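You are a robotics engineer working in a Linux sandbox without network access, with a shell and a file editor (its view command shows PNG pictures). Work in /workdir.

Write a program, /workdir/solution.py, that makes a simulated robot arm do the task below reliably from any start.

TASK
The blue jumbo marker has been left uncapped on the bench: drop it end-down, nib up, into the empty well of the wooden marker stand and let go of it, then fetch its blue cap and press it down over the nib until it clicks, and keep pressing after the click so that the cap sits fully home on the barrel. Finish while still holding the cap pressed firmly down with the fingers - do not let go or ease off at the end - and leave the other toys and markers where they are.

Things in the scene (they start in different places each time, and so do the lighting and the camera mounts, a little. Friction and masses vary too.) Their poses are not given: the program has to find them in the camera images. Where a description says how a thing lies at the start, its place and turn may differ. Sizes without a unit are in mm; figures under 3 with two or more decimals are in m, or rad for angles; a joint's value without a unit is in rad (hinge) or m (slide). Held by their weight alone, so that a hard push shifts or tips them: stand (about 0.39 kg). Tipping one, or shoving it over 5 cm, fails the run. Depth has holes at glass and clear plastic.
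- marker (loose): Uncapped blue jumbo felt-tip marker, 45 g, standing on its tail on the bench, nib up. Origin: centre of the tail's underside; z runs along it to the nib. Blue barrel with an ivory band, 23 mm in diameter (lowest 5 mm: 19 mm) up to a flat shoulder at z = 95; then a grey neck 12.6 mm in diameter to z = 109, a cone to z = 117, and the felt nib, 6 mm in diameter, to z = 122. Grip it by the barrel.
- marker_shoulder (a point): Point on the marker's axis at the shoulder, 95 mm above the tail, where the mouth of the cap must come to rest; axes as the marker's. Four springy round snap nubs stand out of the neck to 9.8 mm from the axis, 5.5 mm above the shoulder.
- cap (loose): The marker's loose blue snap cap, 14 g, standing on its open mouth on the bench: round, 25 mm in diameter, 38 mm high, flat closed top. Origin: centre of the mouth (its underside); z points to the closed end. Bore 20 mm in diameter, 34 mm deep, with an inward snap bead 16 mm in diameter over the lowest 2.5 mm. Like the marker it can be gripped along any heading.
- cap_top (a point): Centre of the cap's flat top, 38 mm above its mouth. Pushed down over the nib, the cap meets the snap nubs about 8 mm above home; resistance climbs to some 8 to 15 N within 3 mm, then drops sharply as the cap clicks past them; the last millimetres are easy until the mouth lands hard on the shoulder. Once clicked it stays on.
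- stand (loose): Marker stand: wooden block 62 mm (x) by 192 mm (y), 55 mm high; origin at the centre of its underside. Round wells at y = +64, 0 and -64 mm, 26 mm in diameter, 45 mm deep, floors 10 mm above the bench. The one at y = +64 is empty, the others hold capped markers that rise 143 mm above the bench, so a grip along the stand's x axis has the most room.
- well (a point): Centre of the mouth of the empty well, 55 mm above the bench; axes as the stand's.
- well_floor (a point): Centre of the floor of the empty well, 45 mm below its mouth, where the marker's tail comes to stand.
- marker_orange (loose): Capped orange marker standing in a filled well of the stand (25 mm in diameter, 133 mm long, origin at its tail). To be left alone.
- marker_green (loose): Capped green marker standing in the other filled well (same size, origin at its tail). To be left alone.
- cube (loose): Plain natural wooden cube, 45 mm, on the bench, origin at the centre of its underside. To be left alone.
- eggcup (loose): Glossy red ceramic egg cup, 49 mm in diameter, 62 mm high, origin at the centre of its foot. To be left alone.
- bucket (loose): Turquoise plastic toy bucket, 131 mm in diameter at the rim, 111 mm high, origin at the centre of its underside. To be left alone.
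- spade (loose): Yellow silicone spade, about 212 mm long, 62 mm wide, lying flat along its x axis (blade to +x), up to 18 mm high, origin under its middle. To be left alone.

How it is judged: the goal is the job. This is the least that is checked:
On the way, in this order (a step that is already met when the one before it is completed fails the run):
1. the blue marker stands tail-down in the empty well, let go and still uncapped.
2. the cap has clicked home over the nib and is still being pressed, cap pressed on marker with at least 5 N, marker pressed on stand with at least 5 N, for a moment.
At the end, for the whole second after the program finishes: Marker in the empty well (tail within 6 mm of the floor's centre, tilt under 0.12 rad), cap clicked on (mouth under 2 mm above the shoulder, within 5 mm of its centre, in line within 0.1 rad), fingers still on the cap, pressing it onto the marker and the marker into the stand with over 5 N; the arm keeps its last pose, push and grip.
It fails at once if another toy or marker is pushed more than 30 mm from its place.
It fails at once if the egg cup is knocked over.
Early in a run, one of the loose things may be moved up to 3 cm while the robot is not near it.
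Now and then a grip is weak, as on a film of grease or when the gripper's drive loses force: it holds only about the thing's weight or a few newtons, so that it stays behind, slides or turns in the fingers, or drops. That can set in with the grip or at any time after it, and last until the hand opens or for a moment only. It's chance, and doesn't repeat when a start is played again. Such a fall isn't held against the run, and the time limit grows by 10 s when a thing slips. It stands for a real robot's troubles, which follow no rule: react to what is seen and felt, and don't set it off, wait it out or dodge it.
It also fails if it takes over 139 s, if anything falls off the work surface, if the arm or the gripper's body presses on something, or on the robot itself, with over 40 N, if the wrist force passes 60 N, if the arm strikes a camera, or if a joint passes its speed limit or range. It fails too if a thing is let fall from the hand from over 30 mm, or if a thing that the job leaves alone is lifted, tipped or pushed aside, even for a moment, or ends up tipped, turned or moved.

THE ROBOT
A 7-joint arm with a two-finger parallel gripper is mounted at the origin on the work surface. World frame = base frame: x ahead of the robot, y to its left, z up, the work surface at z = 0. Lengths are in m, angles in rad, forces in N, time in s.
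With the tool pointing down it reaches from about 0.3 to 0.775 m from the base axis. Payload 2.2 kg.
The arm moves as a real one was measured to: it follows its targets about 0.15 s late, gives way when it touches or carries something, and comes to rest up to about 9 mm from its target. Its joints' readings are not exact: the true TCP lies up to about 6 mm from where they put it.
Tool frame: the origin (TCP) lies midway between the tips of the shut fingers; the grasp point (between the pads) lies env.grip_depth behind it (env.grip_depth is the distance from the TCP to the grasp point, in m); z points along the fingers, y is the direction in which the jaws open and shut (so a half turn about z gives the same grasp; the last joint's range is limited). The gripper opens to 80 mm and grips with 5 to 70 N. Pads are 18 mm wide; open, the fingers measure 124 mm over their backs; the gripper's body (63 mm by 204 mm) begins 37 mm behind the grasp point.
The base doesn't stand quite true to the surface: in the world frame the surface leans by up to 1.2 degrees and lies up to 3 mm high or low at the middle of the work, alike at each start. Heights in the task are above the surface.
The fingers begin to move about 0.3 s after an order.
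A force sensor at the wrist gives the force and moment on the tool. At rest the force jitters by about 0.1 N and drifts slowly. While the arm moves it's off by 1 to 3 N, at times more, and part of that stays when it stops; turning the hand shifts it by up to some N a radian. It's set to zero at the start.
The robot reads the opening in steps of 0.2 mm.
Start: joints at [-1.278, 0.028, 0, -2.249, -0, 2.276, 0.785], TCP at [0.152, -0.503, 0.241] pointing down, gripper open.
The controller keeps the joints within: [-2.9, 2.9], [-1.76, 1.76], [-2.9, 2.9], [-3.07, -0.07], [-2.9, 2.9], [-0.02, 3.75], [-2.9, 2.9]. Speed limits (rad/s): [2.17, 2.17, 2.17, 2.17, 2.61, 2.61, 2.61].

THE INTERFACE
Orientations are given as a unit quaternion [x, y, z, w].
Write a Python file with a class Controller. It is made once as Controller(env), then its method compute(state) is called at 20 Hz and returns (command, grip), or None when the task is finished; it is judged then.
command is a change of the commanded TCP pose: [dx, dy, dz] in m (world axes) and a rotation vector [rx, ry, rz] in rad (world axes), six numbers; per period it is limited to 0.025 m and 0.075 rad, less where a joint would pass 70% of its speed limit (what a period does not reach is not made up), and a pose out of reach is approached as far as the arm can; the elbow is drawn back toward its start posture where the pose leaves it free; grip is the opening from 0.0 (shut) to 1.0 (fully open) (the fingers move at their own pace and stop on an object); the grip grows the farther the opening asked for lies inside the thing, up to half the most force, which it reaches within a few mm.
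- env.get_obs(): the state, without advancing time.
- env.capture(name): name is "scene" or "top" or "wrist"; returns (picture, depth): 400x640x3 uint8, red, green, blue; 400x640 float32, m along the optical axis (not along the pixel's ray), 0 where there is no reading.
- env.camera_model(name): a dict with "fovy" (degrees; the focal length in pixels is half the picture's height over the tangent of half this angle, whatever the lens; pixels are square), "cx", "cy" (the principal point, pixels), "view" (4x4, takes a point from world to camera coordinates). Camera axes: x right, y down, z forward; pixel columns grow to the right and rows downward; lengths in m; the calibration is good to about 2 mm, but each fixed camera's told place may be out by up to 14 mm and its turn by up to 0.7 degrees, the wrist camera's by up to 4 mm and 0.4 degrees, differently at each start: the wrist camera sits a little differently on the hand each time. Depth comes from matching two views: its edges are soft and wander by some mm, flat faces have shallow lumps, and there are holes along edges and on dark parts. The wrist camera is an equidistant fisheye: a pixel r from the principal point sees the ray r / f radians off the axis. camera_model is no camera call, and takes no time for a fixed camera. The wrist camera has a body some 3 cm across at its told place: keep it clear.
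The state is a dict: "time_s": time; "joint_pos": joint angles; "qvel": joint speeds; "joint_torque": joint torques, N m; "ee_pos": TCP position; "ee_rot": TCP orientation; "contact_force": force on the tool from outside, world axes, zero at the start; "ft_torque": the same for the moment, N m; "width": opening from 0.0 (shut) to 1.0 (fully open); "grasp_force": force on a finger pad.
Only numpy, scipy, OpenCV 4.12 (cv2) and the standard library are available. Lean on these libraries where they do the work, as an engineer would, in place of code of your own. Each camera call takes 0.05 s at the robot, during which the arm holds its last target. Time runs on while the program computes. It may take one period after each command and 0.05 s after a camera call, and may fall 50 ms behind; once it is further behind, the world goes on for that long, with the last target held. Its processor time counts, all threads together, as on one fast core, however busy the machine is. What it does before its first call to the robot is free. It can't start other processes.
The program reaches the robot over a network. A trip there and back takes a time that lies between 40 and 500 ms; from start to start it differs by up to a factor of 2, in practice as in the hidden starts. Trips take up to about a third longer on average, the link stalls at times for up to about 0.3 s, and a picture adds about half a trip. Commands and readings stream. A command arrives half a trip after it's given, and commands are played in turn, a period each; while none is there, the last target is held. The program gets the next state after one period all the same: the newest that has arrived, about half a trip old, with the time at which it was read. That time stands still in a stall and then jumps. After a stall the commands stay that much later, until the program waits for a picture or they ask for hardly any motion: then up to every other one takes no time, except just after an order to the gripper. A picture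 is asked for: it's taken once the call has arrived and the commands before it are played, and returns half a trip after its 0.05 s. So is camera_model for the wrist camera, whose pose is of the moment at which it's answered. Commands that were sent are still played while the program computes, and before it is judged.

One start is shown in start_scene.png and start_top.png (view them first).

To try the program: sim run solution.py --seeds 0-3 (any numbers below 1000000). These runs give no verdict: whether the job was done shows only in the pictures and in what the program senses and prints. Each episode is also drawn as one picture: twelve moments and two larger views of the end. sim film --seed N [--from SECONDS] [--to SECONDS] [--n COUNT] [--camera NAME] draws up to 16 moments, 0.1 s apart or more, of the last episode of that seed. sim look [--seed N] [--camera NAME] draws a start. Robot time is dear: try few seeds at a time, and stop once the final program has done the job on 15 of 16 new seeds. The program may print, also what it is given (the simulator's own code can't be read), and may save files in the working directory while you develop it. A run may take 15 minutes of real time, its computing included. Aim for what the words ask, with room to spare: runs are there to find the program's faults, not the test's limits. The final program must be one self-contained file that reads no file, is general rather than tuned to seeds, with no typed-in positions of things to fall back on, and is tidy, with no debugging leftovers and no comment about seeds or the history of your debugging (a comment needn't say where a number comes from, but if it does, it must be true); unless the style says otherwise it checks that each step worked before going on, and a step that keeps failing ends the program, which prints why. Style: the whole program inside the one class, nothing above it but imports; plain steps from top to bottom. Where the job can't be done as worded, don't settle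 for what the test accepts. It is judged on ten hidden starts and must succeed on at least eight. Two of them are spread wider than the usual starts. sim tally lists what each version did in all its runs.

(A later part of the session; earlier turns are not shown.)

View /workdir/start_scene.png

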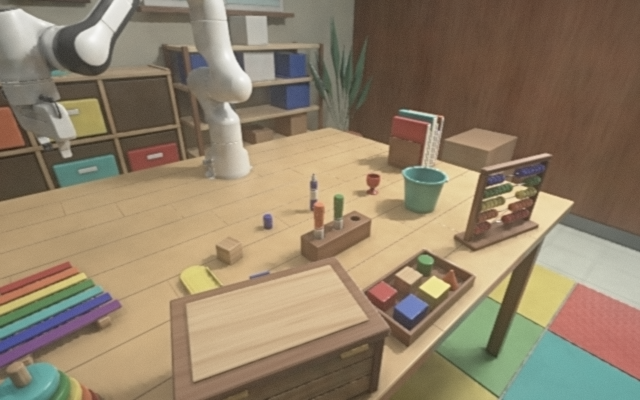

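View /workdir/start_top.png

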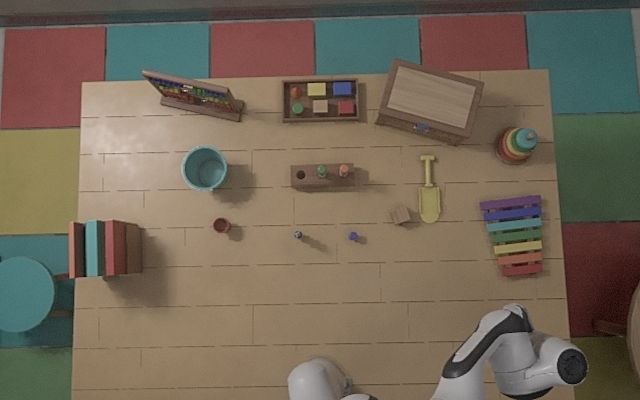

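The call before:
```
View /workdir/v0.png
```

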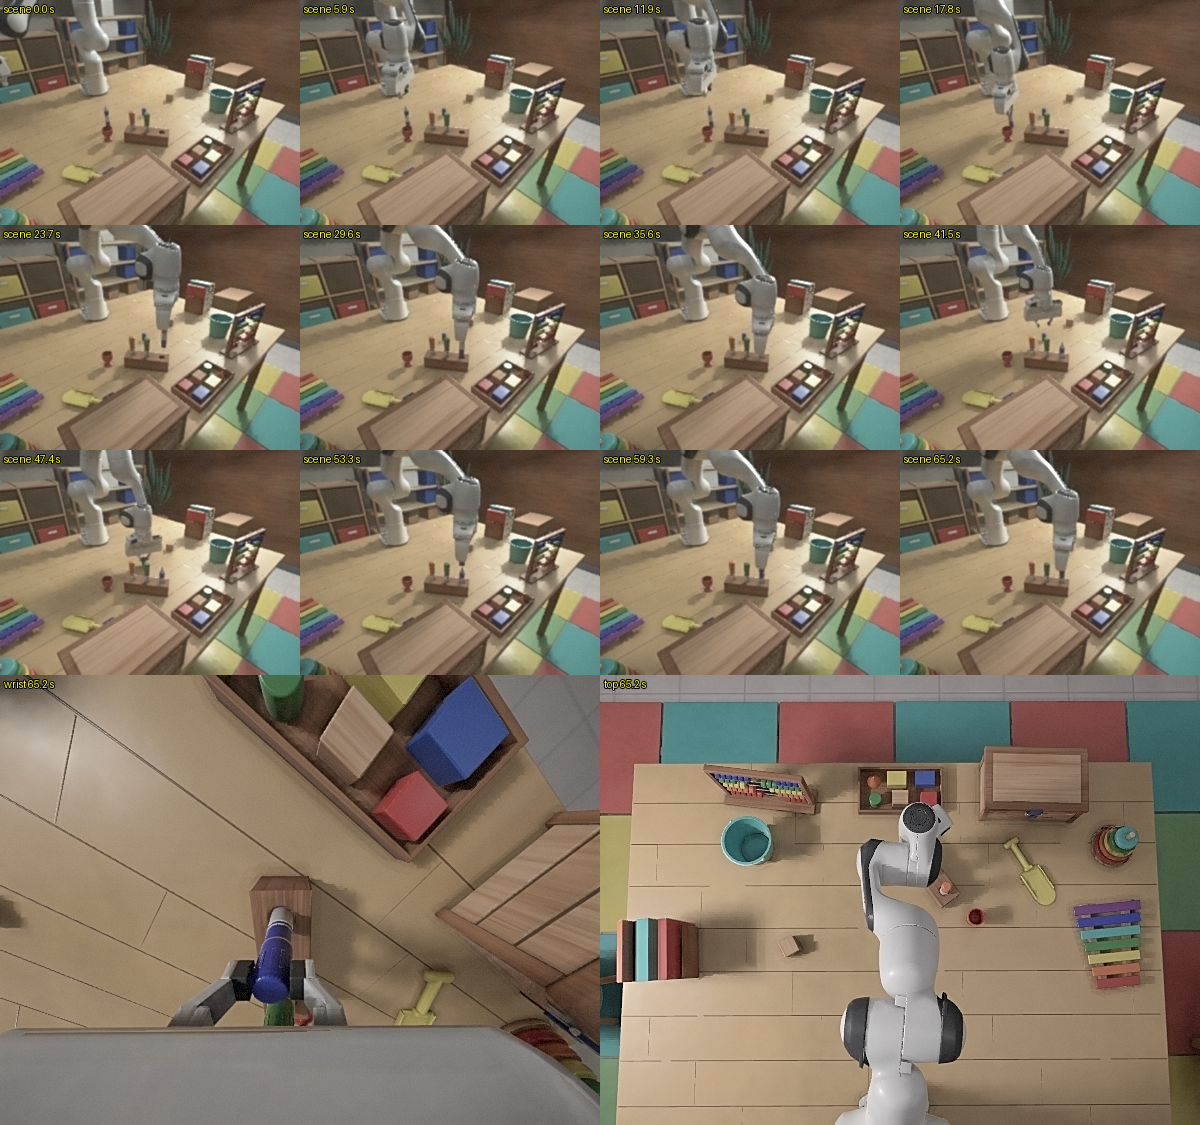

